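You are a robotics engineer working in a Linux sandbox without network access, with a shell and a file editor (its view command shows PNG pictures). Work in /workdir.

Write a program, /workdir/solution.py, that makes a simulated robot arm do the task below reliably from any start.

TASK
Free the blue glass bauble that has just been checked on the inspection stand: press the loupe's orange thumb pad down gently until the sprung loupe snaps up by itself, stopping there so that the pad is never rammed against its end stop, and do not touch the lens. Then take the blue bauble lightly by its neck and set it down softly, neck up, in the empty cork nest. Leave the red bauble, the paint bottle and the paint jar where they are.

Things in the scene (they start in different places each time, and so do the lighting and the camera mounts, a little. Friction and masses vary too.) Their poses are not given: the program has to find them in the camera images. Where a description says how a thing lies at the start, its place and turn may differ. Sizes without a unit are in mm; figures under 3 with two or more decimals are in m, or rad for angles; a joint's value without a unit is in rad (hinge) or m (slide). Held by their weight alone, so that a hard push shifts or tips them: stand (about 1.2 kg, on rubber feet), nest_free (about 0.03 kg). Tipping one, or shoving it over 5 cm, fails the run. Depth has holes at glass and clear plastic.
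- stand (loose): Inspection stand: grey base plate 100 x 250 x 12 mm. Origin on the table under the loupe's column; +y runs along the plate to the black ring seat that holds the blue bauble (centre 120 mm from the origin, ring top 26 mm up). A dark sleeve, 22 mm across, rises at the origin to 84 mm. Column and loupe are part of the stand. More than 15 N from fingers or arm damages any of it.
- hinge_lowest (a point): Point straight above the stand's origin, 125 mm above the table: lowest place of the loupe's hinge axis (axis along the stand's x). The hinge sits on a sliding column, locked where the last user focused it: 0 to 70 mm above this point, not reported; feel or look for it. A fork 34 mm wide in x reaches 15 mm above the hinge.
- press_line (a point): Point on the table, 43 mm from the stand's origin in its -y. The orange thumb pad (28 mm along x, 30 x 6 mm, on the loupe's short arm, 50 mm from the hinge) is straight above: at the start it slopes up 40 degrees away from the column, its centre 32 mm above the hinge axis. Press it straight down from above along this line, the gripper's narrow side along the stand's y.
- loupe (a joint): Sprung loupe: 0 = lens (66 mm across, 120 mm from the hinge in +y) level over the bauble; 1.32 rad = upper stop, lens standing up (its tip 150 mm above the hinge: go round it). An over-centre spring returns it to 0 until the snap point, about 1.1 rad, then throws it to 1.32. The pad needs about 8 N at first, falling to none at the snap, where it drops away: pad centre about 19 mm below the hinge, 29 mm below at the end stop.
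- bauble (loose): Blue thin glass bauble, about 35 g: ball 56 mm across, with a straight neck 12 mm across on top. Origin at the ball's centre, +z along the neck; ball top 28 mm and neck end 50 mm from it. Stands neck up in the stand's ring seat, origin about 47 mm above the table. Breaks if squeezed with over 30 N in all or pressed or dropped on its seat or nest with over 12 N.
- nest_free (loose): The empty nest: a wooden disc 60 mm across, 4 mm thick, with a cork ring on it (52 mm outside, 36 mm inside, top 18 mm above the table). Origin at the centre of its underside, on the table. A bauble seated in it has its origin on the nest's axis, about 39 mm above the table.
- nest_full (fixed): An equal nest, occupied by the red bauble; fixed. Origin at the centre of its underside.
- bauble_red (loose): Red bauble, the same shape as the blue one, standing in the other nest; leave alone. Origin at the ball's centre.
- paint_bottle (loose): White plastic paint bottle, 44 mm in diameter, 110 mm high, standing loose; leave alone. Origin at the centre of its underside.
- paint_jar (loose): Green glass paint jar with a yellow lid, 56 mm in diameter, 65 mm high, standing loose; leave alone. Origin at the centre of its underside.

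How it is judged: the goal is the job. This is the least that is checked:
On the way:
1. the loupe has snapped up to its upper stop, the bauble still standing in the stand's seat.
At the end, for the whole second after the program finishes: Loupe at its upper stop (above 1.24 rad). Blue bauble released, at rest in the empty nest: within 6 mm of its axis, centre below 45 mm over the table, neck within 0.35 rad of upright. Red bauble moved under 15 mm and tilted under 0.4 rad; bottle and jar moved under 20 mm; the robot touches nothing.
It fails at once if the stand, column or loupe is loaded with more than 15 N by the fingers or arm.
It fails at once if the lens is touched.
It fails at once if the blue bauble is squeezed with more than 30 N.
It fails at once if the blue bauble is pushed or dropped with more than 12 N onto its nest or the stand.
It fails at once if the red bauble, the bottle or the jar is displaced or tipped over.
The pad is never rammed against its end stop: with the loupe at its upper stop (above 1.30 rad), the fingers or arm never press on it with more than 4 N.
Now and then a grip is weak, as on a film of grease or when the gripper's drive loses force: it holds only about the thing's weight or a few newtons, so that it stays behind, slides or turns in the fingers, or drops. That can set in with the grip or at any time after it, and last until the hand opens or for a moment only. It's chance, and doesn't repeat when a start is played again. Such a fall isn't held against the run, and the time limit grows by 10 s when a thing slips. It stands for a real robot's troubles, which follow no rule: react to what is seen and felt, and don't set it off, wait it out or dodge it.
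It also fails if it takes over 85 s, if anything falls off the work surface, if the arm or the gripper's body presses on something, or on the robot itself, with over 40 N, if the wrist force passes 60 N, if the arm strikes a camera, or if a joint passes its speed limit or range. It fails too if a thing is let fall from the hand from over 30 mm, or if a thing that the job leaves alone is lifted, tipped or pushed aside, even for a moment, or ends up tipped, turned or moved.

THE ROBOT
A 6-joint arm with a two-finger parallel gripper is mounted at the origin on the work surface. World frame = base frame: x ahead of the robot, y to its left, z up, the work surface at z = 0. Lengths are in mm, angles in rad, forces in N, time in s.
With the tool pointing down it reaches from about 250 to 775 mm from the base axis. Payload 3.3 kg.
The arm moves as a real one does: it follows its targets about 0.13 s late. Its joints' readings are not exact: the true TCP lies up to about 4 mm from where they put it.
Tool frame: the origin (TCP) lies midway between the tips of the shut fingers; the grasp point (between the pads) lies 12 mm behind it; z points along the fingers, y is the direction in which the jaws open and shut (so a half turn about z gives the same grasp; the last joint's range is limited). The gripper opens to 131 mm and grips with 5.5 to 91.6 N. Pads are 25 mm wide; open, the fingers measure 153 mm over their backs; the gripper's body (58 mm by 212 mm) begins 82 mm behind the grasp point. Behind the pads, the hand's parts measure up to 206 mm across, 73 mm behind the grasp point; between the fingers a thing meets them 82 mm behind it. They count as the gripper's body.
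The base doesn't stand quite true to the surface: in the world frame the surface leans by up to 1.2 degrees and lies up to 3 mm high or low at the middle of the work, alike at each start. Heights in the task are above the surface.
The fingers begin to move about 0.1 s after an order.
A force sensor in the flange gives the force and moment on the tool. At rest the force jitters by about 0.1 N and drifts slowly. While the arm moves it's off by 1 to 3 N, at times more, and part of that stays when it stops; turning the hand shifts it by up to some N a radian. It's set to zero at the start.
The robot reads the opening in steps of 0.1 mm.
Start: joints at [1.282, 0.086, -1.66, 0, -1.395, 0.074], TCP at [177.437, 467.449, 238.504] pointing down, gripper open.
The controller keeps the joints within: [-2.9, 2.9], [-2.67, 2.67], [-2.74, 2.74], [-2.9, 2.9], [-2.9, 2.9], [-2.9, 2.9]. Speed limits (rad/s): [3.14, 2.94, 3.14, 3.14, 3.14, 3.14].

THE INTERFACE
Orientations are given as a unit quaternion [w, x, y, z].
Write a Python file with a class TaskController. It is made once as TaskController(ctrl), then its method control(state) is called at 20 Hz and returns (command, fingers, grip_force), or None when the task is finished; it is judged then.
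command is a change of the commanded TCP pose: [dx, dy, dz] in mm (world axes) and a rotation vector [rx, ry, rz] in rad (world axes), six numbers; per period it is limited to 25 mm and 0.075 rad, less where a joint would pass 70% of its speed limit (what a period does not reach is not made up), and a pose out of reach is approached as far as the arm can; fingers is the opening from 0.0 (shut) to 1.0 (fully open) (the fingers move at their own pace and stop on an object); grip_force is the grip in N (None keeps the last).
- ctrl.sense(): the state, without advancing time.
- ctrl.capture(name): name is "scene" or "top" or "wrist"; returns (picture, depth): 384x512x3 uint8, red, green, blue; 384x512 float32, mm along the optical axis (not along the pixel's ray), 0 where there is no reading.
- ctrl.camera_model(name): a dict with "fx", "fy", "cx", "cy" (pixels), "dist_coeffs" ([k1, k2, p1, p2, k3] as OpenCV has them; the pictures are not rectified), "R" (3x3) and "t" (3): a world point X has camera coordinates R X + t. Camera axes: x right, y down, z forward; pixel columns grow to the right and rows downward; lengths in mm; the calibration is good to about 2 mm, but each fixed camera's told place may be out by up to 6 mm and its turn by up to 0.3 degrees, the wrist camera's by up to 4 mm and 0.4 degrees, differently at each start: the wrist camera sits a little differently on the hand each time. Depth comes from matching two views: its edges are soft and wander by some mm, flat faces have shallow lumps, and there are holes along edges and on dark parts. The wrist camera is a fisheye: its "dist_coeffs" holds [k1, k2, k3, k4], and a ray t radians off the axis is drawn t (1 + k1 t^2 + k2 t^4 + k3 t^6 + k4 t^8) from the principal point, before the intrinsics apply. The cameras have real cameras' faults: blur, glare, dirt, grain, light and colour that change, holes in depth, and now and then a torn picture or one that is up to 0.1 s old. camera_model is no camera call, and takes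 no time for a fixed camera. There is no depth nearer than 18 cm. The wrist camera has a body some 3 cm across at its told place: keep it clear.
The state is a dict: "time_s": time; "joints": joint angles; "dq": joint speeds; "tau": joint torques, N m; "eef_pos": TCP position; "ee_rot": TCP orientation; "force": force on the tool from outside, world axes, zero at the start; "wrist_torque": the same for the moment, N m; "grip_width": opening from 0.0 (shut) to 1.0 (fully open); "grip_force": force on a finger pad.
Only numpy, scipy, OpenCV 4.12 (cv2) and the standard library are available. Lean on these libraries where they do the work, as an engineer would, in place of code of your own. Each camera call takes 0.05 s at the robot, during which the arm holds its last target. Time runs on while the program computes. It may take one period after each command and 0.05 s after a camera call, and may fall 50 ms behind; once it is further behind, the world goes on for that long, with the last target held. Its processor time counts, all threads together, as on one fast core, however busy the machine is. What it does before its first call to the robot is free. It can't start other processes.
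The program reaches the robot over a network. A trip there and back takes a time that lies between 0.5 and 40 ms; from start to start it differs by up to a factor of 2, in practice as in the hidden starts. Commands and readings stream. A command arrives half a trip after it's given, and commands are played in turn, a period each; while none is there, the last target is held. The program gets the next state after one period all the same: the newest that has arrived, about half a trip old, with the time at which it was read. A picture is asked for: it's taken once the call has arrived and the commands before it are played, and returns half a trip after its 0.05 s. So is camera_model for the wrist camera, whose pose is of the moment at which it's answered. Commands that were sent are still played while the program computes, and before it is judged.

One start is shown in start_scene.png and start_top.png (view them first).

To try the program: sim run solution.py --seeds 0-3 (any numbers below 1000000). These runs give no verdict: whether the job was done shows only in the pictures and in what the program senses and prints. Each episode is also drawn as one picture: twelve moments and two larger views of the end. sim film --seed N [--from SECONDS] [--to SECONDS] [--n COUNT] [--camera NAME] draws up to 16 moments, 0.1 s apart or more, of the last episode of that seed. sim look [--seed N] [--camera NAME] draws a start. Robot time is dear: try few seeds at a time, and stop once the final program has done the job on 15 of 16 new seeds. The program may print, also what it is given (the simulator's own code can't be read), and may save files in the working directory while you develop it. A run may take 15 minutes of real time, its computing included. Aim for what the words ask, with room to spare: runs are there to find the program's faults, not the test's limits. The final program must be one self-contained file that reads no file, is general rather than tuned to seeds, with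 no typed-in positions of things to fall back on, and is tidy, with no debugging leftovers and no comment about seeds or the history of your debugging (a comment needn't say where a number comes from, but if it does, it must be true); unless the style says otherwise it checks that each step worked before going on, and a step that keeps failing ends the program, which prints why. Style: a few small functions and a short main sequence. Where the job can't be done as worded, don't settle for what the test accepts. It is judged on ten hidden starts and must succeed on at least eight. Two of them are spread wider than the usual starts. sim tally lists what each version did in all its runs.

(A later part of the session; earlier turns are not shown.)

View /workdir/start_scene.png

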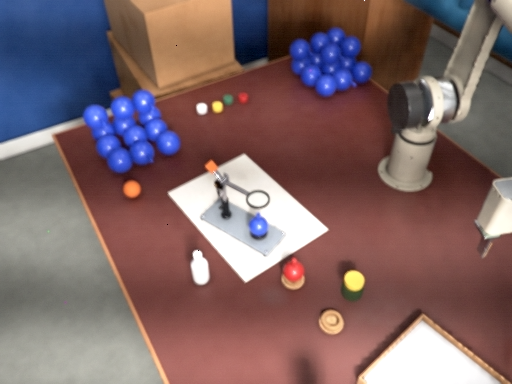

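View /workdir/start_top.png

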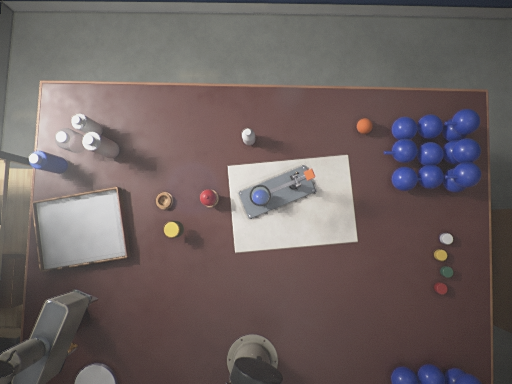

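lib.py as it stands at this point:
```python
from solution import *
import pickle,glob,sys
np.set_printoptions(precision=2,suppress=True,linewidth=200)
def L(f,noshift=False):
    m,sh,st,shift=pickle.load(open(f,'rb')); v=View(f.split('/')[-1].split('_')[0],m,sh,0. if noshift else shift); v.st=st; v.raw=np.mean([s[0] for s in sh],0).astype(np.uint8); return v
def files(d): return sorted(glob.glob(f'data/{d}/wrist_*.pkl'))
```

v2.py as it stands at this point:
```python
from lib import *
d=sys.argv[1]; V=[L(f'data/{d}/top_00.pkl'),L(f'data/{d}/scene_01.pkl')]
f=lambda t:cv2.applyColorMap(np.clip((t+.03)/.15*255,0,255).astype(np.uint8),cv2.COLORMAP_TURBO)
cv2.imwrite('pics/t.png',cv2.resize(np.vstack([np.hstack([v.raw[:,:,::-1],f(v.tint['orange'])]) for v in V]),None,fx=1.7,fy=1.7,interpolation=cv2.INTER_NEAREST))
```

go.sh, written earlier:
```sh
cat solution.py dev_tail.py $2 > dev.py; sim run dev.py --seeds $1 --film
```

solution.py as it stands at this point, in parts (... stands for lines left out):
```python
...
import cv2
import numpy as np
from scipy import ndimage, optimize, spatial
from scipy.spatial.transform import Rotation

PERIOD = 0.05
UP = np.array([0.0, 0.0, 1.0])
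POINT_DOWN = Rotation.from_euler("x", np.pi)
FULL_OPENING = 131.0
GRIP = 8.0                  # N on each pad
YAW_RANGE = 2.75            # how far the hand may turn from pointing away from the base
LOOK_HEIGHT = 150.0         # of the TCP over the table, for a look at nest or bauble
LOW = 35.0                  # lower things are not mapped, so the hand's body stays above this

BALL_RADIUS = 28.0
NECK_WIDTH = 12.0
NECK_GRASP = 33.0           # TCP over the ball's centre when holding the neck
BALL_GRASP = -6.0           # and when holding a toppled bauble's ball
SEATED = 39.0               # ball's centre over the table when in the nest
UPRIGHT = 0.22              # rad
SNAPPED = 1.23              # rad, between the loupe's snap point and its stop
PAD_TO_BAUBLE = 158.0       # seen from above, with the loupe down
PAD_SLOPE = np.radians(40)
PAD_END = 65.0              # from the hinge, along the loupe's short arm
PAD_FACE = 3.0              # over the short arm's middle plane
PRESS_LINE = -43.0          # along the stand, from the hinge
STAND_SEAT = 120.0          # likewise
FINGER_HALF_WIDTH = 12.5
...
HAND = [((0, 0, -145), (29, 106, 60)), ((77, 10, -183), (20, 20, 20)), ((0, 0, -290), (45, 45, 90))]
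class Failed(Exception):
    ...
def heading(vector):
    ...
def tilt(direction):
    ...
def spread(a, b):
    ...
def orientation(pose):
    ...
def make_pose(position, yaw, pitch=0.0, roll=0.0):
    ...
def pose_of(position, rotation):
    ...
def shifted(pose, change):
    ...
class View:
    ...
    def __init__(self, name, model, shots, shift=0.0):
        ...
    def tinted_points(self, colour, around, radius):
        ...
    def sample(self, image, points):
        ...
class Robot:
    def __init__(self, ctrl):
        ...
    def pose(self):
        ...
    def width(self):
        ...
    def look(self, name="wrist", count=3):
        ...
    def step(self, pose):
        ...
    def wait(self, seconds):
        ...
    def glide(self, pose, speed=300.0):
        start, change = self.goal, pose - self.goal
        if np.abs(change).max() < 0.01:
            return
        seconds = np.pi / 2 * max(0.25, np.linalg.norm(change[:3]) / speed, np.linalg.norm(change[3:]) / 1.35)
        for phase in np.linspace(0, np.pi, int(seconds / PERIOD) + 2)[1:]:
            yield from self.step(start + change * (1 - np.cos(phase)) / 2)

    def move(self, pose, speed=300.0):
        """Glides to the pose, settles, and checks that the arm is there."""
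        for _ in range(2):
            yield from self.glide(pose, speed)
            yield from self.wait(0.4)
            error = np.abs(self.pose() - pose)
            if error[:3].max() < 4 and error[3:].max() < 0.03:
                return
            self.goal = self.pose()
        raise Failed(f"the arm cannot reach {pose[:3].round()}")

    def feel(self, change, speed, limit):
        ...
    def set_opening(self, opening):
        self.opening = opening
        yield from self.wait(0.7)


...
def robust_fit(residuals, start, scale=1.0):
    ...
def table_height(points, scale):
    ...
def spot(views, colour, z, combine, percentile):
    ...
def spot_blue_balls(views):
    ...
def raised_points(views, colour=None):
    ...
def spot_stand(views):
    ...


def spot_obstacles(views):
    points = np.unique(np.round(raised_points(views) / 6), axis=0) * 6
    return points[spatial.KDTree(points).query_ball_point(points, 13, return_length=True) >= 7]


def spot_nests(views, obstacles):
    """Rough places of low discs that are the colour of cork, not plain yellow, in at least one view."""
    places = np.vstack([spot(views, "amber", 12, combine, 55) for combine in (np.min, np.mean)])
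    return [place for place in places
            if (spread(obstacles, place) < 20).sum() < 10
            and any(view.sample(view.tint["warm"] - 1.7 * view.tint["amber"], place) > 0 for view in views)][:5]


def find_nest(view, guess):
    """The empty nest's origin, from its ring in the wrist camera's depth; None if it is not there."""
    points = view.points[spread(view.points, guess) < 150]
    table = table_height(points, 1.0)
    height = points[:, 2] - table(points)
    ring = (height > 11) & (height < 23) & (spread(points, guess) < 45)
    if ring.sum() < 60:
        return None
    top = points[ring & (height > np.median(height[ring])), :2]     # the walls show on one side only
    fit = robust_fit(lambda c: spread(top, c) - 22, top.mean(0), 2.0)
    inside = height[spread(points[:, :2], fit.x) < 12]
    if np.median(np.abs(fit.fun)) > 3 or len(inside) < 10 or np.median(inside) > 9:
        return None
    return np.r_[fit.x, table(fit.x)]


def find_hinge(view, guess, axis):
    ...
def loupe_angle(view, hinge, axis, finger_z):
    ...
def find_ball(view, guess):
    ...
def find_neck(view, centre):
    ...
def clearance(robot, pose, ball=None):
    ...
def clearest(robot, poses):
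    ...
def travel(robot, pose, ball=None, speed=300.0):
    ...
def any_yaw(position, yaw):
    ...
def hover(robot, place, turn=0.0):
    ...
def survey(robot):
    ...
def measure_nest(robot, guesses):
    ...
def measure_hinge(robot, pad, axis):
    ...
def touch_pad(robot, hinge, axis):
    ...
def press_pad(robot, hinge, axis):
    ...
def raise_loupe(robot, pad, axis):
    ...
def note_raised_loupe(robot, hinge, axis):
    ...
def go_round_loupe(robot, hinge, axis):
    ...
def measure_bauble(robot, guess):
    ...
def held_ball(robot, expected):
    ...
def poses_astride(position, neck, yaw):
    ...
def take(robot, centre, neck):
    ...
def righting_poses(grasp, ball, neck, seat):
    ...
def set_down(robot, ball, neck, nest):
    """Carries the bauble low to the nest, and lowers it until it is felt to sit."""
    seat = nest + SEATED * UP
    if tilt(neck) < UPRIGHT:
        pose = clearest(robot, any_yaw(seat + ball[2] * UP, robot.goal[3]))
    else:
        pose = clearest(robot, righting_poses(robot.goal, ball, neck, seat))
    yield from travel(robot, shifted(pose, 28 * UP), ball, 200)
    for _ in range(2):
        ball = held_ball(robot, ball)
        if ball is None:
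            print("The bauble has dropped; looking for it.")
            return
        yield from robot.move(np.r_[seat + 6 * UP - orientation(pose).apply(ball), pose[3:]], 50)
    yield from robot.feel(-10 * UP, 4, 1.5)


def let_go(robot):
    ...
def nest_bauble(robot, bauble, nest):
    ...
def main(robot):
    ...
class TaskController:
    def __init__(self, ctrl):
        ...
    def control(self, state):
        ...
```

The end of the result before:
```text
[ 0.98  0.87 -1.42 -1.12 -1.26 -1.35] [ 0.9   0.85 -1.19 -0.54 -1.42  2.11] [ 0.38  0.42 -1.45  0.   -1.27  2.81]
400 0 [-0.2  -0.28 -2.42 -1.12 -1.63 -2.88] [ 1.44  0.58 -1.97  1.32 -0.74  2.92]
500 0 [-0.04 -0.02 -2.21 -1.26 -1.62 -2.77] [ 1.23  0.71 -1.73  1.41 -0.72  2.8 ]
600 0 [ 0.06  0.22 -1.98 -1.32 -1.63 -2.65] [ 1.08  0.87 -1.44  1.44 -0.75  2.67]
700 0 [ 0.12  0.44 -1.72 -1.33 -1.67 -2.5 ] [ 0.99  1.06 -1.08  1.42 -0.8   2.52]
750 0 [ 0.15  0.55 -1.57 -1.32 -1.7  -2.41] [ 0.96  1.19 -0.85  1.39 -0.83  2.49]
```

```bash
cd /workdir; sh go.sh 16-18 drop_tail.py
```

```text
seed 16: stopped at 85.00 s: out of time (85.0 s, 0.57 s of it while the program computed)
  peaks (forces smoothed over 0.04 s; joint_speed as a share of its limit): {'wrist_N': 4.62, 'joint_speed': 0.45}
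  printed:
    /workdir/data/r8886
    8.5 measure_nest (array([630.09, 350.79,   4.05]), 4, array([625., 355.,  12.]), array([1.87, 0.16, 0.  ]))
    22.3 raise_loupe (array([481.91, -82.78, 126.05]), 2.5, [(-8.0, 1.06), (-9.0, 1.12), (-10.0, 1.33), (35.0, 1.33)])
    28.3 measure_bauble (array([-191.53, -321.  ,   45.32]), 0.01)
    32.6 take (array([-0.55,  0.46, 32.78]), 8.0)
    DBG dropped 36.725 [524.74 174.24  79.58   1.88   0.     0.  ]
    The bauble has dropped; looking for it.
    39.6 set_down (20.0, 0.0, 99.8)
    44.7 measure_bauble (array([ -51.42, -157.25,   26.06]), 2.04)
    54.2 take (array([-0., -0., -6.]), 8.0)
    66.4 set_down (55.4, 8.0, 33.5)
    70.7 measure_bauble (array([ 1.28, -0.12, 38.75]), 1.34)
    75.6 take (array([-0., -0., -6.]), 8.0)
    81.1 set_down (55.4, 8.0, 34.0)
seed 17: ran (78.58 s, 0.51 s of it while the program computed)
  peaks (forces smoothed over 0.04 s; joint_speed as a share of its limit): {'wrist_N': 4.98, 'joint_speed': 0.56}
  printed:
    /workdir/data/r42473
    8.2 measure_nest (array([569.96, 339.11,   5.17]), 5, array([565., 345.,  12.]), array([-3.14, -0.17,  0.  ]))
    22.8 raise_loupe (array([ 585.79, -213.8 ,  172.42]), 3.2, [(-8.0, 1.07), (-9.0, 1.2), (-10.0, 1.32), (35.0, 1.31)])
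    29.0 measure_bauble (array([  61.97, -442.44,   42.11]), 0.02)
    33.2 take (array([-0.4 , -0.17, 32.88]), 8.0)
    DBG dropped 38.2417 [585.46 228.5   80.01   1.22   0.     0.  ]
    The bauble has dropped; looking for it.
    40.2 set_down (20.0, 0.0, 99.9)
    45.2 measure_bauble (array([  69.18, -129.89,   25.52]), 2.06)
    51.4 take (array([-0., -0., -6.]), 4.1)
    57.4 set_down (55.4, 8.0, 38.2)
    61.9 measure_bauble (array([-0.29, -0.05, 38.53]), 0.94)
    66.6 take (array([-0., -0., -6.]), 8.0)
    72.7 set_down (55.4, 8.0, 34.2)
    77.1 measure_bauble (array([-0.34,  0.  , 38.63]), 0.02)
    Done: the bauble is 0.9 mm off the nest's axis, tilted 0.02 rad.
    DONE
seed 18: ran (88.62 s, 0.61 s of it while the program computed)
  peaks (forces smoothed over 0.04 s; joint_speed as a share of its limit): {'wrist_N': 5.39, 'joint_speed': 0.49}
  printed:
    /workdir/data/r19979
    8.1 measure_nest (array([436.1 , 189.67,   4.66]), 4, array([435., 195.,  12.]), array([ 1.44, -0.87,  0.  ]))
    21.4 raise_loupe (array([ 496.37, -144.88,  154.9 ]), 3.7, [(-7.0, 1.06), (-8.0, 1.12), (-9.0, 1.32), (36.0, 1.31)])
    27.6 measure_bauble (array([  60.15, -215.29,   44.62]), 0.01)
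    31.9 take (array([-0.04,  0.62, 32.97]), 8.0)
    DBG dropped 35.9583 [457.15 114.32  78.99   1.53   0.     0.  ]
    The bauble has dropped; looking for it.
    37.4 set_down (20.0, 0.0, 100.0)
    42.1 measure_bauble (array([-35.42, -72.47,  26.65]), 2.01)
    48.4 take (array([-0., -0., -6.]), 8.0)
    55.2 set_down (55.4, 8.0, 32.6)
    59.5 measure_bauble (array([-0.07,  0.86, 38.5 ]), 1.34)
    64.2 take (array([-0., -0., -6.]), 8.0)
    68.7 set_down (55.4, 8.0, 37.9)
    72.8 measure_bauble (array([-0.23,  0.98, 38.54]), 0.63)
    77.5 take (array([-0., -0., -6.]), 8.0)
    82.9 set_down (55.4, 8.0, 34.1)
    87.1 measure_bauble (array([-0.33,  0.85, 38.75]), 0.1)
    Done: the bauble is 1.5 mm off the nest's axis, tilted 0.10 rad.
    DONE
seed 16 drawn, picture: /workdir/pics/film_32_16.png
seed 17 drawn, picture: /workdir/pics/film_32_17.png
seed 18 drawn, picture: /workdir/pics/film_32_18.png
3 run
```

```bash
cd /workdir; python3 - <<'E'
s=open('solution.py').read()
def rep(a,b):
    global s
    assert s.count(a)==1,(s.count(a),a)
    s=s.replace(a,b)
rep('''        seconds = np.pi / 2 * max(0.25, np.linalg.norm(change[:3]) / speed, np.linalg.norm(change[3:]) / 1.35)
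        for phase in np.linspace(0, np.pi, int(seconds / PERIOD) + 2)[1:]:
            yield from self.step(start + change * (1 - np.cos(phase)) / 2)
''','''        count = int(max(np.linalg.norm(change[:3]) / speed, np.abs(change[3:]).sum() / TURN_SPEED) / PERIOD) + 1
        ramp = np.clip(count * 2 // 3, 5, 10)
        pace = np.convolve(np.ones(count), np.ones(ramp))
        for share in pace.cumsum() / pace.sum():
            yield from self.step(start + change * share)
''')
rep('''YAW_RANGE =''','''TURN_SPEED = 1.42           # rad/s
YAW_RANGE =''')
rep('''            yield from self.wait(0.4)
            error = np.abs(self.pose() - pose)
            if error[:3].max() < 4 and error[3:].max() < 0.03:
                return
''','''            for _ in range(2):
                yield from self.wait(0.4)
                error = np.abs(self.pose() - pose)
                if error[:3].max() < 3 and error[3:].max() < 0.03:
                    return
''')
rep("self.wait(0.7)","self.wait(0.55)")
open('solution.py','w').write(s)
E
sh go.sh 100-103; sed -n '/^# ---- Keeping/,$p' solution.py
```

```text
seed 100: ran (41.8 s, 0.41 s of it while the program computed)
  peaks (forces smoothed over 0.04 s; joint_speed as a share of its limit): {'wrist_N': 4.53, 'joint_speed': 0.45}
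  printed:
    /workdir/data/r60835
    6.5 measure_nest (array([349.73, 248.53,   5.25]), 5, array([345., 245.,  12.]), array([ 1.14, -0.73,  0.  ]))
    19.9 raise_loupe (array([ 560.45, -168.58,  169.53]), 2.3, [(-7.0, 1.04), (-8.0, 1.08), (-9.0, 1.26), (36.0, 1.31)])
    25.5 measure_bauble (array([ 272.77, -315.5 ,   41.81]), 0.02)
    29.5 take (array([-0.41,  0.07, 33.19]), 8.0)
    37.6 set_down (11.7, 8.0, 71.6)
    40.3 measure_bauble (array([-0.78, -0.77, 38.56]), 0.07)
    Done: the bauble is 1.1 mm off the nest's axis, tilted 0.07 rad.
    DONE
seed 101: ran (41.95 s, 0.44 s of it while the program computed)
  peaks (forces smoothed over 0.04 s; joint_speed as a share of its limit): {'wrist_N': 4.61, 'joint_speed': 0.45}
  printed:
    /workdir/data/r57482
    7.2 measure_nest (array([458.89,  62.34,   0.56]), 3, array([460.,  65.,  12.]), array([ 1.54, -0.46,  0.  ]))
    20.4 raise_loupe (array([ 676.18, -157.61,  189.08]), 0.8, [(-8.0, 1.07), (-9.0, 1.1), (-10.0, 1.33), (35.0, 1.33)])
    26.2 measure_bauble (array([206.43, -99.56,  44.56]), 0.02)
    30.2 take (array([-0.51,  0.48, 32.52]), 8.0)
    37.6 set_down (11.7, 8.0, 67.7)
    40.5 measure_bauble (array([ 0.44, -0.88, 38.57]), 0.07)
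    Done: the bauble is 1.0 mm off the nest's axis, tilted 0.07 rad.
    DONE
seed 102: ran (42.19 s, 0.56 s of it while the program computed)
  peaks (forces smoothed over 0.04 s; joint_speed as a share of its limit): {'wrist_N': 4.77, 'joint_speed': 0.45}
  printed:
    /workdir/data/r47897
    7.0 measure_nest (array([505.85, 250.53,  -1.56]), 5, array([510., 255.,  12.]), array([-2.1 , -0.07,  0.  ]))
    19.9 raise_loupe (array([ 576.12, -216.37,  190.54]), -3.2, [(-8.0, 1.06), (-9.0, 1.1), (-10.0, 1.32), (35.0, 1.31)])
    25.7 measure_bauble (array([  65.02, -346.72,   43.34]), 0.02)
    29.7 take (array([ 0.32,  0.83, 33.04]), 8.0)
    37.9 set_down (11.7, 8.0, 71.4)
    40.7 measure_bauble (array([-0.11, -1.34, 38.74]), 0.03)
    Done: the bauble is 1.3 mm off the nest's axis, tilted 0.03 rad.
    DONE
seed 103: ran (41.75 s, 0.45 s of it while the program computed)
  peaks (forces smoothed over 0.04 s; joint_speed as a share of its limit): {'wrist_N': 4.65, 'joint_speed': 0.48}
  printed:
    /workdir/data/r15457
    7.2 measure_nest (array([514.28,  84.91,   1.49]), 5, array([515.,  95.,  12.]), array([ 0.82, -2.02,  0.  ]))
    20.7 raise_loupe (array([ 425.08, -300.21,  170.  ]), 1.3, [(-8.0, 1.08), (-9.0, 1.19), (-10.0, 1.32), (35.0, 1.31)])
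    26.3 measure_bauble (array([-135.64, -275.18,   45.14]), 0.02)
    30.3 take (array([ 0.39,  0.52, 33.67]), 8.0)
    37.6 set_down (11.7, 8.0, 71.2)
    40.3 measure_bauble (array([ 1.05, -0.86, 38.23]), 0.04)
    Done: the bauble is 1.4 mm off the nest's axis, tilted 0.04 rad.
    DONE
seed 100 drawn, picture: /workdir/pics/film_36_100.png
seed 101 drawn, picture: /workdir/pics/film_36_101.png
seed 102 drawn, picture: /workdir/pics/film_36_102.png
seed 103 drawn, picture: /workdir/pics/film_36_103.png
4 run
# ---- Keeping clear ----

def clearance(robot, pose, ball=None):
    """Least distance of the obstacles from the hand and from a ball held at a place in the tool frame."""
    local = orientation(pose).inv().apply(robot.obstacles - pose[:3])
    boxes = HAND + [((0, 0, -42), (13, robot.opening / 2 + 13, 42))]
    gaps = [np.linalg.norm(np.maximum(np.abs(local - centre) - half, 0), axis=1).min() for centre, half in boxes]
    down = orientation(pose).inv().apply(-UP)
    gaps += [pose[2] - down @ centre - np.abs(down) @ half - LOW for centre, half in HAND]
    if ball is not None:
        gaps.append(np.linalg.norm(local - ball, axis=1).min() - BALL_RADIUS)
    return min(gaps)


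def clearest(robot, poses):
    """The first of the poses that has room to spare, or else the one with the most."""
    best = max(poses, key=lambda pose: min(clearance(robot, pose), 12))
    if clearance(robot, best) < 3:
        raise Failed(f"there is no room for the hand at {best[:3].round()}")
    return best


def travel(robot, pose, ball=None, speed=300.0):
    """Goes up, across at the lowest clear height with the hand upright, and down to the pose."""
    for z in np.arange(max(robot.goal[2], pose[2]), 380, 15):
        start, end = np.r_[robot.goal[:2], z, robot.goal[3:]], np.r_[pose[:2], z, pose[3:]]
        route = np.array([start, np.r_[start[:4], 0, 0], np.r_[end[:4], 0, 0], end])
        if all(clearance(robot, p, ball) > 16 for p in np.linspace(route[:-1], route[1:], 20).reshape(-1, 6)):
            for waypoint in route:
                yield from robot.glide(waypoint, speed)
            yield from robot.move(pose, speed)
            return
    raise Failed(f"there is no clear way to {pose[:3].round()}")


def any_yaw(position, yaw):
    """Poses at a position, turned further and further from a yaw."""
    return [make_pose(position, yaw + sign * turn) for turn in np.linspace(0, np.pi, 17) for sign in (1, -1)]


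def hover(robot, place, turn=0.0):
    """Goes to where the wrist camera sees the place, clear of the fingers."""
    poses = any_yaw(np.r_[place[:2], LOOK_HEIGHT], robot.goal[3] + turn)
    yield from travel(robot, clearest(robot, [shifted(p, orientation(p).apply([-10, 0, 0])) for p in poses]))


# ---- The steps ----

def survey(robot):
    """Rough places of bauble, pad and nest; notes all that stands on the table."""
    views = [robot.look(name, 5) for name in ("top", "scene")]
    bauble, pad = spot_stand(views)
    obstacles = spot_obstacles(views)
    others = obstacles[spread(obstacles, robot.goal[:3]) > 150]     # than the hand
    robot.obstacles = np.vstack([others, others + 12 * UP])     # thin tops are lost in the depth
    return bauble, pad, spot_nests(views, obstacles)


def measure_nest(robot, guesses):
    """Finds the nest from two sides: half the difference is the error in the wrist camera's place."""
    for guess in guesses:
        places = []
        for yaw in (np.pi / 2, -np.pi / 2):
            yield from travel(robot, clearest(robot, [make_pose(np.r_[guess[:2], LOOK_HEIGHT], yaw)]))
            places.append(find_nest(robot.look(), guess))
            if places[-1] is None:
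                break
        else:
            nest = np.mean(places, axis=0)
            robot.camera_shift = orientation(robot.goal).inv().apply(nest - places[1]) * (1, 1, 0)
            return nest
        yield from robot.glide(shifted(robot.goal, 120 * UP))
    raise Failed("the empty nest was not found")


def measure_hinge(robot, pad, axis):
    """Looks down on the pad, with the wrist camera on the side away from the lens."""
    yield from robot.glide(np.r_[robot.goal[:2], pad[2] + 75, robot.goal[3:]])
    for offset in (20, 35, 10):
        yield from robot.move(make_pose(pad + 75 * UP + offset * axis, heading(-axis)), 400)
        hinge = find_hinge(robot.look(), pad, axis)
        if hinge is not None:
            return hinge
    raise Failed("the wrist camera does not see the thumb pad")


def touch_pad(robot, hinge, axis):
    """Lands the fingertips' outer edge on the pad's face, on the press line; returns the hinge as felt, or None.

    Centred on the line, the flat fingertips would meet the pad's top edge, where friction all but locks it.
    """
    face = -PRESS_LINE * np.tan(PAD_SLOPE) + PAD_FACE / np.cos(PAD_SLOPE)
    landing = hinge + (PRESS_LINE + FINGER_HALF_WIDTH) * axis + face * UP
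    yield from robot.move(make_pose(landing + 10 * UP, heading(-axis)), 150)
    contact = yield from robot.feel(-20 * UP, 6, 2.0)
    if contact is None:
        return None
    error = contact[2] - landing[2]
    robot.camera_shift[2] -= error
    return hinge + error * UP


def press_pad(robot, hinge, axis):
    """Follows the pad onto the press line and down it, in the end by steps, until it is seen to drop away."""
    for height in (16, -4):
        target = hinge + PRESS_LINE * axis + height * UP
        if (yield from robot.feel(target - robot.goal[:3], 15, 6.0)) is not None:
            return
    start = yield from robot.wait(0.2)
    while robot.goal[2] > hinge[2] - 13.5:
        yield from robot.step(shifted(robot.goal, -UP))
        force = yield from robot.wait(0.25)
        angle = loupe_angle(robot.look(count=2), hinge, axis, robot.goal[2])
        if angle > SNAPPED or force[2] > start[2] + 2:
            return


def raise_loupe(robot, pad, axis):
    """Snaps the loupe up and returns its hinge."""
    robot.opening = 0.0
    for _ in range(3):
        hinge = yield from measure_hinge(robot, pad, axis)
        hinge = yield from touch_pad(robot, hinge, axis)
        if hinge is not None:
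            yield from press_pad(robot, hinge, axis)
            yield from robot.move(shifted(robot.goal, 45 * UP), 150)
            if any(loupe_angle(robot.look(), hinge, axis, robot.goal[2]) > SNAPPED for _ in range(3)):
                return hinge
    raise Failed("the loupe does not snap up")


def note_raised_loupe(robot, hinge, axis):
    """Among the obstacles, a box round column and raised loupe replaces what was seen on the stand."""
    side = np.cross(axis, UP)
    x, y = np.array([side, axis]) @ (robot.obstacles - hinge).T
    on_stand = (np.abs(x) < 55) & (y > -90) & (y < 170)
    x, y, z = np.mgrid[-35:36:14, -65:46:11, -130:151:14].reshape(3, -1, 1)
    robot.obstacles = np.vstack([robot.obstacles[~on_stand], hinge + x * side + y * axis + z * UP])


def go_round_loupe(robot, hinge, axis):
    """Passes the raised lens on the base's side, turning the wrist camera away from it."""
    side = np.cross(axis, UP)
    side *= -np.sign(side @ hinge)
    above = hinge + 120 * UP
    yield from robot.glide(make_pose(above + PRESS_LINE * axis, heading(-axis)))
    yield from robot.glide(make_pose(above + 40 * axis + 130 * side, heading(-side)))
    yield from robot.glide(make_pose(above + STAND_SEAT * axis, heading(axis)))


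def measure_bauble(robot, guess):
    """The centre and neck direction of the bauble once it lies still, wherever it is."""
    centre = neck = None
    for _ in range(25):
        if neck is None or spread(guess, robot.goal[:3]) > 45:
            hidden_neck = centre is not None and neck is None
            yield from hover(robot, guess, 0.4 if hidden_neck else 0.0)
        view, last = robot.look(), centre
        centre = find_ball(view, guess)
        if centre is None:
            balls = spot_blue_balls([robot.look("top"), robot.look("scene")])
            guess, neck = min(balls, key=lambda ball: spread(ball, guess), default=guess), None
            continue
        guess, neck = centre, find_neck(view, centre)
        if last is not None and neck is not None and np.linalg.norm(centre - last) < 1:
            return centre, neck
        yield from robot.wait(0.2)
    raise Failed("the blue bauble was not found at rest")


def held_ball(robot, expected):
    """The ball's centre in the tool frame, or None if the fingers have lost it."""
    by_neck = expected[2] > 0
    if abs(robot.width() - (NECK_WIDTH if by_neck else 2 * BALL_RADIUS)) > 4:
        return None
    hand, tcp = orientation(robot.pose()), robot.pose()[:3]
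    centre = find_ball(robot.look(), tcp + hand.apply(expected)) if by_neck else None   # else too near for depth
    return expected if centre is None else hand.inv().apply(centre - tcp)


def poses_astride(position, neck, yaw):
    """Poses with the fingers on either side of a toppled bauble's neck; the squarest and nearest to yaw first."""
    poses = np.array(any_yaw(position, heading(neck)))
    askew = np.abs(np.sin(poses[:, 3] - heading(neck)))
    order = np.argsort(20 * askew + np.abs(poses[:, 3] - yaw))
    return poses[order][askew[order] < 0.4]


def take(robot, centre, neck):
    """Lifts the bauble by its neck, or by its ball if it has toppled; returns held_ball(), None if it slipped."""
    if tilt(neck) < UPRIGHT:
        ball, robot.opening = NECK_GRASP * UP, NECK_WIDTH + 20
        poses = any_yaw(centre + ball, robot.goal[3])
    else:
        ball, robot.opening = BALL_GRASP * UP, 2 * BALL_RADIUS + 16
        poses = poses_astride(centre + ball, neck, robot.goal[3])
    yield from travel(robot, shifted(clearest(robot, poses), 7 * UP), speed=150)
    if (yield from robot.feel(-7 * UP, 10, 3.0)) is not None:
        return None
    yield from robot.set_opening(0.0)
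    if robot.state["grip_force"] < GRIP / 2:
        return None
    yield from robot.move(shifted(robot.goal, 20 * UP), 60)
    held = held_ball(robot, ball)
    if held is not None and np.linalg.norm(held - ball) > 5:    # sliding out: put it back for a new grip
        yield from robot.feel(min(held[2] - ball[2] - 20, 0) * UP, 6, 1.5)
        return None
    return held


def righting_poses(grasp, ball, neck, seat):
    """Poses that seat a toppled bauble with its neck turned up, wholly or in part; the quickest first.

    The hand leans sideways as seen from the base: towards it the wrist would straighten, away from it the elbow.
    """
    axis = np.cross(neck, UP) / np.sin(tilt(neck))
    turns = np.r_[-1.5:-0.8:0.2, 0.9:1.6:0.2] + heading(seat) - heading(neck)
    poses = []
    for most in (1.08, 0.72):
        leaning = Rotation.from_rotvec(axis * tilt(neck) / np.ceil(tilt(neck) / most)) * orientation(grasp)
        hands = [Rotation.from_rotvec(turn * UP) * leaning for turn in turns]
        poses += sorted((pose_of(seat - hand.apply(ball), hand) for hand in hands), key=lambda p: abs(p[3] - grasp[3]))
    return poses


def set_down(robot, ball, neck, nest):
    """Carries the bauble low to the nest, and lowers it until it is felt to sit."""
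    seat = nest + SEATED * UP
    if tilt(neck) < UPRIGHT:
        pose = clearest(robot, any_yaw(seat + ball[2] * UP, robot.goal[3]))
    else:
        pose = clearest(robot, righting_poses(robot.goal, ball, neck, seat))
    yield from travel(robot, shifted(pose, 28 * UP), ball, 200)
    for _ in range(2):
        ball = held_ball(robot, ball)
        if ball is None:
            print("The bauble has dropped; looking for it.")
            return
        yield from robot.move(np.r_[seat + 6 * UP - orientation(pose).apply(ball), pose[3:]], 50)
    yield from robot.feel(-10 * UP, 4, 1.5)


def let_go(robot):
    yield from robot.set_opening(robot.width() + 16)
    yield from robot.glide(np.r_[robot.goal[:2], max(robot.goal[2], LOOK_HEIGHT), robot.goal[3:]], 200)


def nest_bauble(robot, bauble, nest):
    """Moves the bauble until it is seen upright in the nest."""
    for _ in range(8):
        bauble, neck = yield from measure_bauble(robot, bauble)
        if np.linalg.norm(bauble - nest - SEATED * UP) < 5 and tilt(neck) < UPRIGHT:
            print(f"Done: the bauble is {spread(bauble, nest):.1f} mm off the nest's axis, tilted {tilt(neck):.2f} rad.")
            return
        ball = yield from take(robot, bauble, neck)
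        if ball is None:
            print("The grip did not hold; trying again.")
            yield from let_go(robot)
            continue
        yield from set_down(robot, ball, neck, nest)
        yield from let_go(robot)
        yield from hover(robot, nest)
        empty = find_nest(robot.look(), nest)       # a falling bauble may have knocked it
        nest = nest if empty is None else empty
        bauble = nest + SEATED * UP
    raise Failed("the bauble does not come to stand in the nest")


def main(robot):
    bauble, pad, nests = survey(robot)
    axis = (bauble - pad) * (1, 1, 0) / spread(bauble, pad)
    nest = yield from measure_nest(robot, nests)
    hinge = yield from raise_loupe(robot, pad, axis)
    nest[2] -= robot.camera_shift[2]    # touching the pad has corrected the camera's height since
    note_raised_loupe(robot, hinge, axis)
    yield from go_round_loupe(robot, hinge, axis)
    yield from nest_bauble(robot, np.r_[(hinge + STAND_SEAT * axis)[:2], bauble[2]], nest)


class TaskController:
    def __init__(self, ctrl):
        self.robot = Robot(ctrl)
        self.steps = main(self.robot)

    def control(self, state):
        self.robot.state = state
        try:
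            return next(self.steps, None)
        except Failed as reason:
            print(f"Stopped: {reason}.")
            return None
```

```bash
cd /workdir; python3 - <<'E'
s=open('solution.py').read()
def rep(a,b):
    global s
    assert s.count(a)==1,(s.count(a),a)
    s=s.replace(a,b)
rep('''    boxes = HAND + [((0, 0, -42), (13, robot.opening / 2 + 13, 42))]
''','''    opening = robot.opening or robot.width() + RELEASE      # shut fingers need room to let go
    boxes = HAND + [((0, 0, -42), (13, opening / 2 + 13, 42))]
''')
rep("robot.set_opening(robot.width() + 16)","robot.set_opening(robot.width() + RELEASE)")
rep("2 * BALL_RADIUS + 16","2 * BALL_RADIUS + RELEASE")
rep("TURN_SPEED = 1.42 ","RELEASE = 16.0              # how much wider the fingers open than what they hold\nTURN_SPEED = 1.42 ")
rep('''    others = obstacles[spread(obstacles, robot.goal[:3]) > 150]     # than the hand
    robot.obstacles = np.vstack([others, others + 12 * UP])     # thin tops are lost in the depth
''','''    obstacles = obstacles[spread(obstacles, robot.goal[:3]) > 150]      # leaves out the hand itself
    robot.obstacles = np.vstack([obstacles, obstacles + 12 * UP])       # thin tops are lost in the depth
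''')
rep("The grip did not hold; trying again.","The bauble was not gripped firmly; trying again.")
rep('''f"Done: the bauble is {spread(bauble, nest):.1f} mm off the nest's axis, tilted {tilt(neck):.2f} rad."''','''f"Done: the bauble is {spread(bauble, nest):.1f} mm off centre, tilted {tilt(neck):.2f} rad."''')
open('solution.py','w').write(s)
E
awk 'length>120' solution.py; grep -n "DBG\|seed" solution.py; sim run solution.py --seeds 200-207 --film
```

```text
seed 200: ran (22.0 s, 0.42 s of it while the program computed)
  peaks (forces smoothed over 0.04 s; joint_speed as a share of its limit): {'wrist_N': 2.2, 'joint_speed': 0.32}
  printed:
    Stopped: the empty nest was not found.
seed 201: ran (40.65 s, 0.41 s of it while the program computed)
  peaks (forces smoothed over 0.04 s; joint_speed as a share of its limit): {'wrist_N': 5.43, 'joint_speed': 0.45}
  printed:
    Done: the bauble is 1.8 mm off centre, tilted 0.03 rad.
seed 202: ran (40.28 s, 0.52 s of it while the program computed)
  peaks (forces smoothed over 0.04 s; joint_speed as a share of its limit): {'wrist_N': 5.89, 'joint_speed': 0.45}
  printed:
    Done: the bauble is 1.4 mm off centre, tilted 0.05 rad.
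seed 203: ran (40.83 s, 0.39 s of it while the program computed)
  peaks (forces smoothed over 0.04 s; joint_speed as a share of its limit): {'wrist_N': 4.82, 'joint_speed': 0.45}
  printed:
    Done: the bauble is 0.9 mm off centre, tilted 0.04 rad.
seed 204: ran (7.45 s, 0.41 s of it while the program computed)
  peaks (forces smoothed over 0.04 s; joint_speed as a share of its limit): {'wrist_N': 2.18, 'joint_speed': 0.34}
  printed:
    Stopped: the empty nest was not found.
seed 205: ran (41.21 s, 0.38 s of it while the program computed)
  peaks (forces smoothed over 0.04 s; joint_speed as a share of its limit): {'wrist_N': 4.45, 'joint_speed': 0.45}
  printed:
    Done: the bauble is 1.2 mm off centre, tilted 0.04 rad.
seed 206: ran (41.13 s, 0.57 s of it while the program computed)
  peaks (forces smoothed over 0.04 s; joint_speed as a share of its limit): {'wrist_N': 4.72, 'joint_speed': 0.45}
  printed:
    Done: the bauble is 1.4 mm off centre, tilted 0.05 rad.
seed 207: ran (41.92 s, 0.36 s of it while the program computed)
  peaks (forces smoothed over 0.04 s; joint_speed as a share of its limit): {'wrist_N': 4.45, 'joint_speed': 0.45}
  printed:
    Done: the bauble is 1.5 mm off centre, tilted 0.03 rad.
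seed 200 drawn, picture: /workdir/pics/film_44_200.png
seed 201 drawn, picture: /workdir/pics/film_44_201.png
seed 202 drawn, picture: /workdir/pics/film_44_202.png
seed 203 drawn, picture: /workdir/pics/film_44_203.png
seed 204 drawn, picture: /workdir/pics/film_44_204.png
seed 205 drawn, picture: /workdir/pics/film_44_205.png
seed 206 drawn, picture: /workdir/pics/film_44_206.png
seed 207 drawn, picture: /workdir/pics/film_44_207.png
8 run
```

```bash
cd /workdir; sh go.sh 200; sh go.sh 204; ls -t data | head -2
```

View /workdir/pics/film_44_200.png

```text
seed 200: ran (20.62 s, 0.33 s of it while the program computed)
  peaks (forces smoothed over 0.04 s; joint_speed as a share of its limit): {'wrist_N': 2.18, 'joint_speed': 0.32}
  printed:
    /workdir/data/r62599
    Stopped: the empty nest was not found.
seed 200 drawn, picture: /workdir/pics/film_45_200.png
1 run
seed 204: ran (7.38 s, 0.34 s of it while the program computed)
  peaks (forces smoothed over 0.04 s; joint_speed as a share of its limit): {'wrist_N': 2.2, 'joint_speed': 0.34}
  printed:
    /workdir/data/r25866
    Stopped: the empty nest was not found.
seed 204 drawn, picture: /workdir/pics/film_46_204.png
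1 run
r25866
r62599
```

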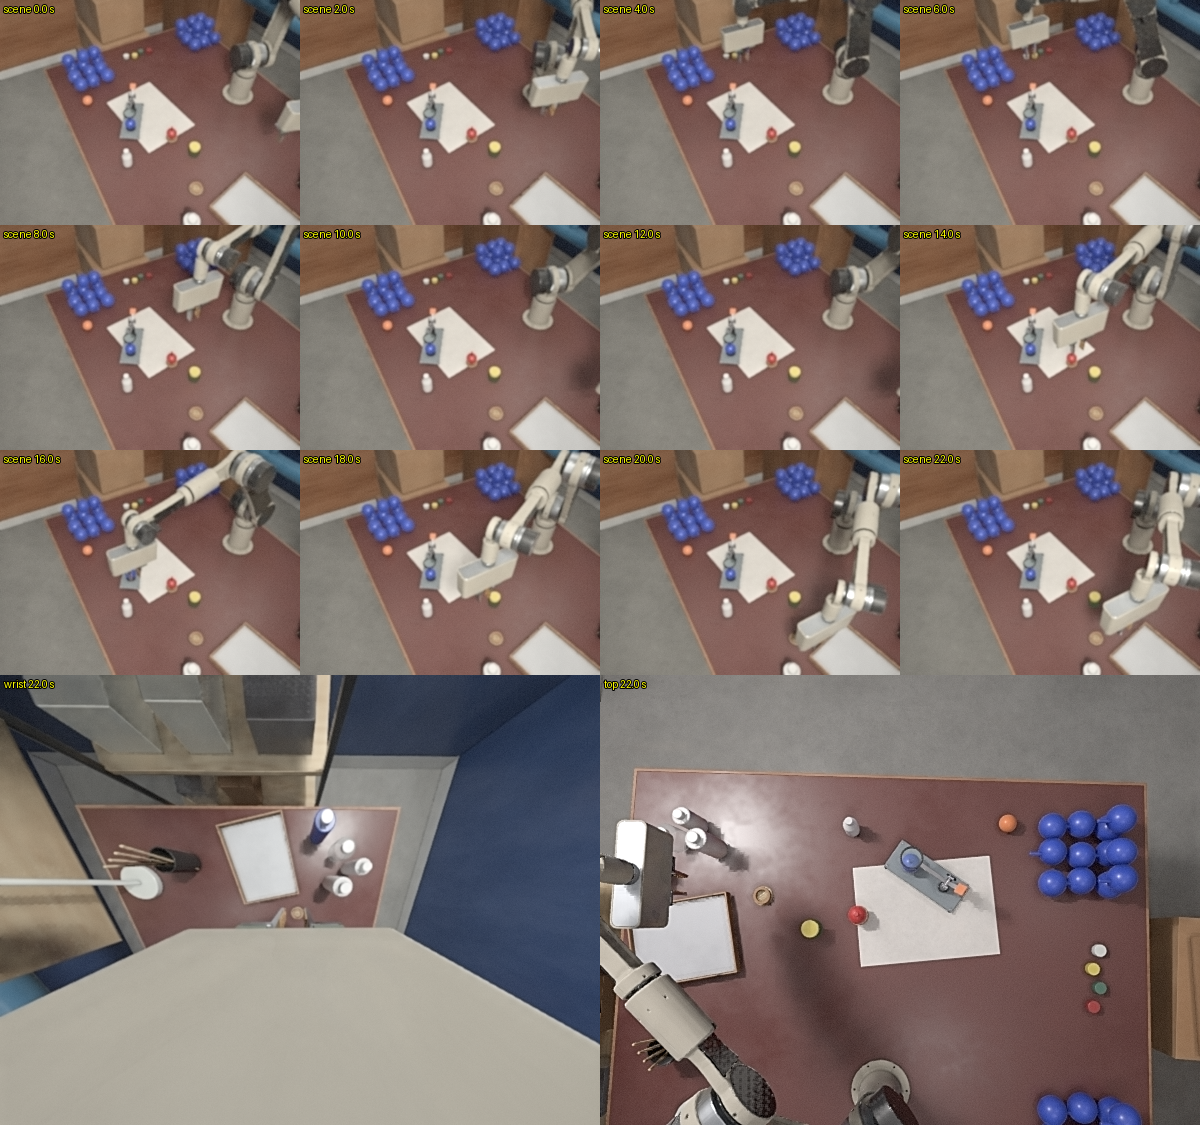

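```bash
cd /workdir; cat > v2.py <<'E'
from lib import *
rows=[]
for d in sys.argv[1:]:
    V=[L(f'data/{d}/top_00.pkl'),L(f'data/{d}/scene_01.pkl')]; o=spot_obstacles(V)
    x,y=np.mgrid[800:200:-2.5,650:-350:-2.5]; G=np.dstack([x,y,x*0+12])
    f=lambda t:cv2.applyColorMap(np.clip((t+.03)/.15*255,0,255).astype(np.uint8),cv2.COLORMAP_TURBO)
    rows.append(np.hstack([a for v in V for a in (np.dstack([v.sample(v.raw[...,c],G) for c in (2,1,0)]),f(v.sample(v.tint['amber'],G)))]))
    print(d,spot_nests(V,o))
    for c in (np.min,np.mean):
      for p in spot(V,'amber',12,c,55)[:5]:
        print('   ',c.__name__,p,(spread(o,p)<20).sum(),[(round(float(v.sample(v.tint['warm']-v.tint['amber'],p)),3),round(float(v.sample(v.tint['amber'],p)),3)) for v in V])
cv2.imwrite('pics/t.png',np.vstack(rows))
E
python3 v2.py r62599 r25866
```

View /workdir/pics/t.png

```text
r62599 [array([ 515., -360.,   12.]), array([275., 615.,  12.]), array([565., 480.,  12.]), array([695.,  40.,  12.])]
    min [ 365. -625.   12.] 0 [(0.024, 0.169), (0.03, 0.207)]
    min [460. 210.  12.] 82 [(0.011, 0.148), (0.031, 0.188)]
    min [555. 370.  12.] 0 [(0.027, 0.051), (0.055, 0.079)]
    mean [ 370. -625.   12.] 0 [(0.024, 0.168), (0.028, 0.212)]
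    mean [460. 215.  12.] 82 [(0.011, 0.148), (0.031, 0.176)]
    mean [560. 370.  12.] 0 [(0.026, 0.049), (0.049, 0.08)]
    mean [ 515. -360.   12.] 0 [(0.079, 0.001), (0.098, 0.109)]
    mean [275. 615.  12.] 0 [(0.087, 0.002), (0.109, 0.057)]
r25866 [array([ 465., -385.,   12.])]
    min [410. 315.  12.] 73 [(0.029, 0.117), (0.043, 0.146)]
    min [ 375. -615.   12.] 0 [(0.054, 0.167), (0.037, 0.155)]
    min [515. 375.  12.] 0 [(0.05, 0.081), (0.036, 0.066)]
    min [ 315. -635.   12.] 0 [(-0.09, 0.051), (-0.099, 0.045)]
    mean [ 370. -615.   12.] 0 [(0.052, 0.169), (0.034, 0.163)]
    mean [395. 300.  12.] 70 [(0.029, 0.052), (0.0, 0.145)]
    mean [515. 380.  12.] 0 [(0.05, 0.08), (0.032, 0.067)]
    mean [ 465. -385.   12.] 0 [(0.1, 0.011), (0.022, 0.058)]
    mean [ 575. -250.   12.] 0 [(0.0, 0.003), (0.0, 0.0)]
```

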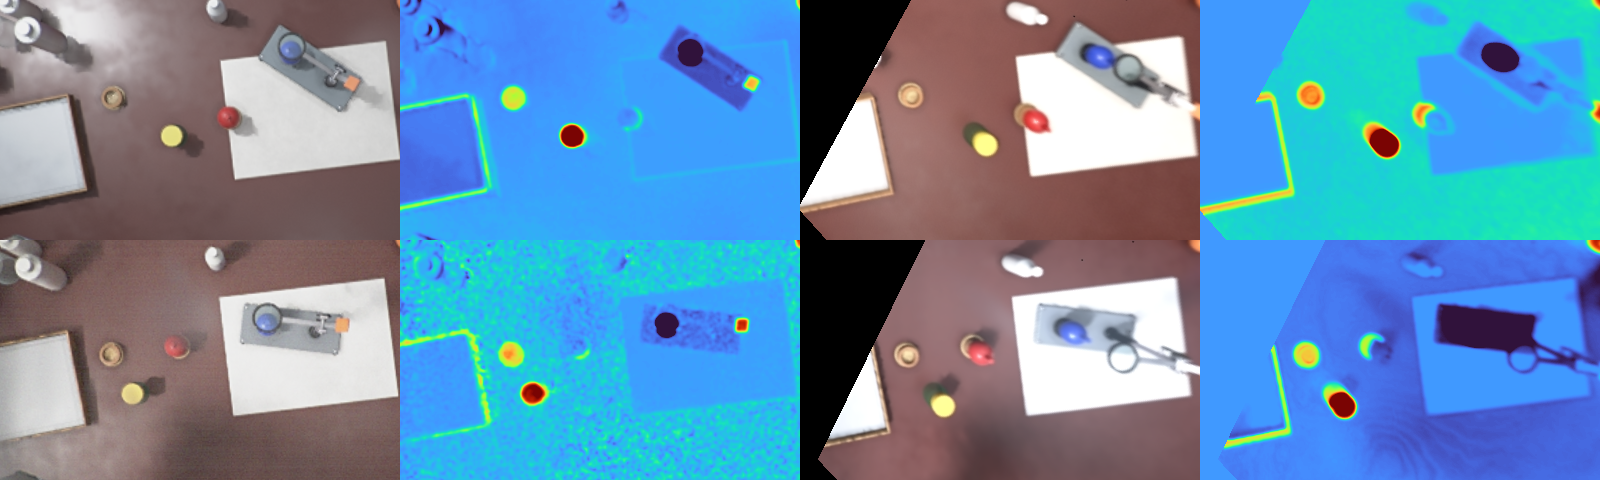

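```bash
cd /workdir; python3 - <<'E'
s=open('solution.py').read()
a=s.index("def spot_nests"); b=s.index("def find_nest")
s=s[:a]+'''def spot_nests(views, obstacles):
    """Rough places of low amber discs: first those seen in both views, and of them cork-brown before yellow."""
    def yellow(place):
        return sum(view.sample(view.tint["warm"] - 1.43 * view.tint["amber"], place) for view in views) < 0

    places = []
    for combine in (np.min, np.mean):
        bare = [place for place in spot(views, "amber", 12, combine, 55) if (spread(obstacles, place) < 20).sum() < 10]
        places += sorted(bare, key=yellow)[:3]
    return places


'''+s[b:]
open('solution.py','w').write(s)
E
cat > tc5.py <<'E'
from lib import *
for d in sorted(glob.glob('data/r*')):
    V=[L(f'{d}/top_00.pkl'),L(f'{d}/scene_01.pkl')]; ns=spot_nests(V,spot_obstacles(V))
    out=[]
    for f in files(d[5:])[:2]:
        v=L(f)
        if spread(v.st['eef_pos'],ns[0])<20:
            P=v.points[spread(v.points,ns[0])<150]; t=table_height(P,1.); h=P[:,2]-t(P); n=find_nest(v,ns[0]); ring=(h>11)&(h<23)&(spread(P,ns[0])<45); top=ring&(h>np.median(h[ring]))
            out.append((int(ring.sum()),round(float(np.median(abs(spread(P[top],n)-22))),1),round(float(np.median(h[spread(P,n)<12])),1),round(float(spread(n,ns[0])))))
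    print(d,[n[:2].astype(int).tolist() for n in ns[:4]],out)
E
python3 tc5.py
```

```text
data/r10115 [[635, 240], [370, -615], [640, 240], [575, -355]] [(236, 1.0, 3.4, 15), (256, 1.0, 3.4, 12)]
data/r13150 [[595, 360], [370, -615], [595, 360], [300, -405]] [(241, 0.9, 3.2, 5), (261, 1.0, 3.4, 9)]
data/r15457 [[515, 95], [375, -610], [515, 90], [320, -570]] [(235, 1.0, 2.8, 11), (245, 1.0, 2.9, 10)]
data/r18873 [[665, 275], [365, -615], [665, 275], [345, -520]] [(234, 1.1, 3.5, 8), (260, 1.2, 3.5, 9)]
data/r19979 [[435, 195], [370, -610], [440, 195], [400, -350]] [(238, 0.9, 3.2, 7), (257, 1.1, 3.2, 4)]
data/r20598 [[475, 350], [280, 620], [570, 15], [475, 350]] [(248, 1.0, 3.2, 1), (262, 1.1, 3.1, 5)]
data/r22432 [[430, 270], [365, -615], [310, -635], [430, 270]] [(238, 1.0, 3.7, 5), (248, 1.1, 3.5, 6)]
data/r22922 [[565, 245], [375, -610], [320, -635], [565, 250]] [(246, 1.1, 3.4, 4)]
data/r25866 [[515, 375], [375, -615], [315, -635], [515, 380]] []
data/r26223 [[425, 235], [370, -615], [315, -635], [425, 235]] [(236, 1.1, 3.2, 5), (246, 0.9, 3.4, 6)]
data/r34611 [[500, 280], [365, -620], [310, -640], [500, 280]] [(221, 1.0, 3.3, 9), (239, 1.0, 3.4, 7)]
data/r35106 [[480, 230], [370, -615], [480, 230], [385, -305]] [(259, 1.1, 3.6, 3), (268, 1.0, 3.6, 6)]
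data/r390 [[630, 265], [370, -615], [630, 265], [550, -390]] [(232, 1.1, 3.6, 7), (258, 1.1, 3.3, 3)]
data/r39754 [[485, 195], [370, -625], [490, 195], [280, 610]] [(227, 0.9, 3.3, 3), (248, 1.1, 3.4, 2)]
data/r42128 [[515, 330], [370, -625], [520, 335], [505, -425]] [(249, 1.0, 3.5, 6), (257, 1.1, 3.5, 6)]
data/r42473 [[565, 345], [365, -615], [565, 345], [485, -465]] [(243, 1.0, 3.3, 6), (261, 0.9, 3.4, 10)]
data/r4437 [[475, 370], [375, -615], [320, -630], [470, 370]] [(243, 1.0, 3.4, 4), (245, 1.0, 3.1, 10)]
data/r47897 [[510, 255], [380, -615], [325, -635], [505, 255]] [(225, 0.9, 3.1, 5), (262, 1.2, 3.3, 8)]
data/r48388 [[485, 250], [370, -610], [490, 250], [280, 620]] [(225, 0.9, 3.6, 8), (243, 1.0, 3.3, 8)]
data/r50484 [[450, 140], [370, -620], [315, -645], [450, 140]] [(245, 1.0, 3.1, 1), (232, 0.9, 3.2, 1)]
data/r57482 [[460, 65], [370, -620], [460, 65], [605, -415]] [(247, 1.1, 3.0, 4), (253, 1.0, 2.9, 2)]
data/r60835 [[345, 245], [365, -625], [310, -645], [345, 245]] [(222, 1.0, 3.2, 6), (241, 1.1, 3.2, 6)]
data/r62599 [[555, 370], [365, -625], [560, 370], [515, -360]] []
data/r7279 [[550, 365], [365, -615], [555, 365], [270, 610]] [(261, 1.1, 3.6, 11), (243, 1.0, 3.5, 6)]
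data/r8886 [[625, 355], [365, -615], [630, 355], [565, 490]] [(252, 1.0, 3.3, 8), (244, 1.0, 3.2, 6)]
```

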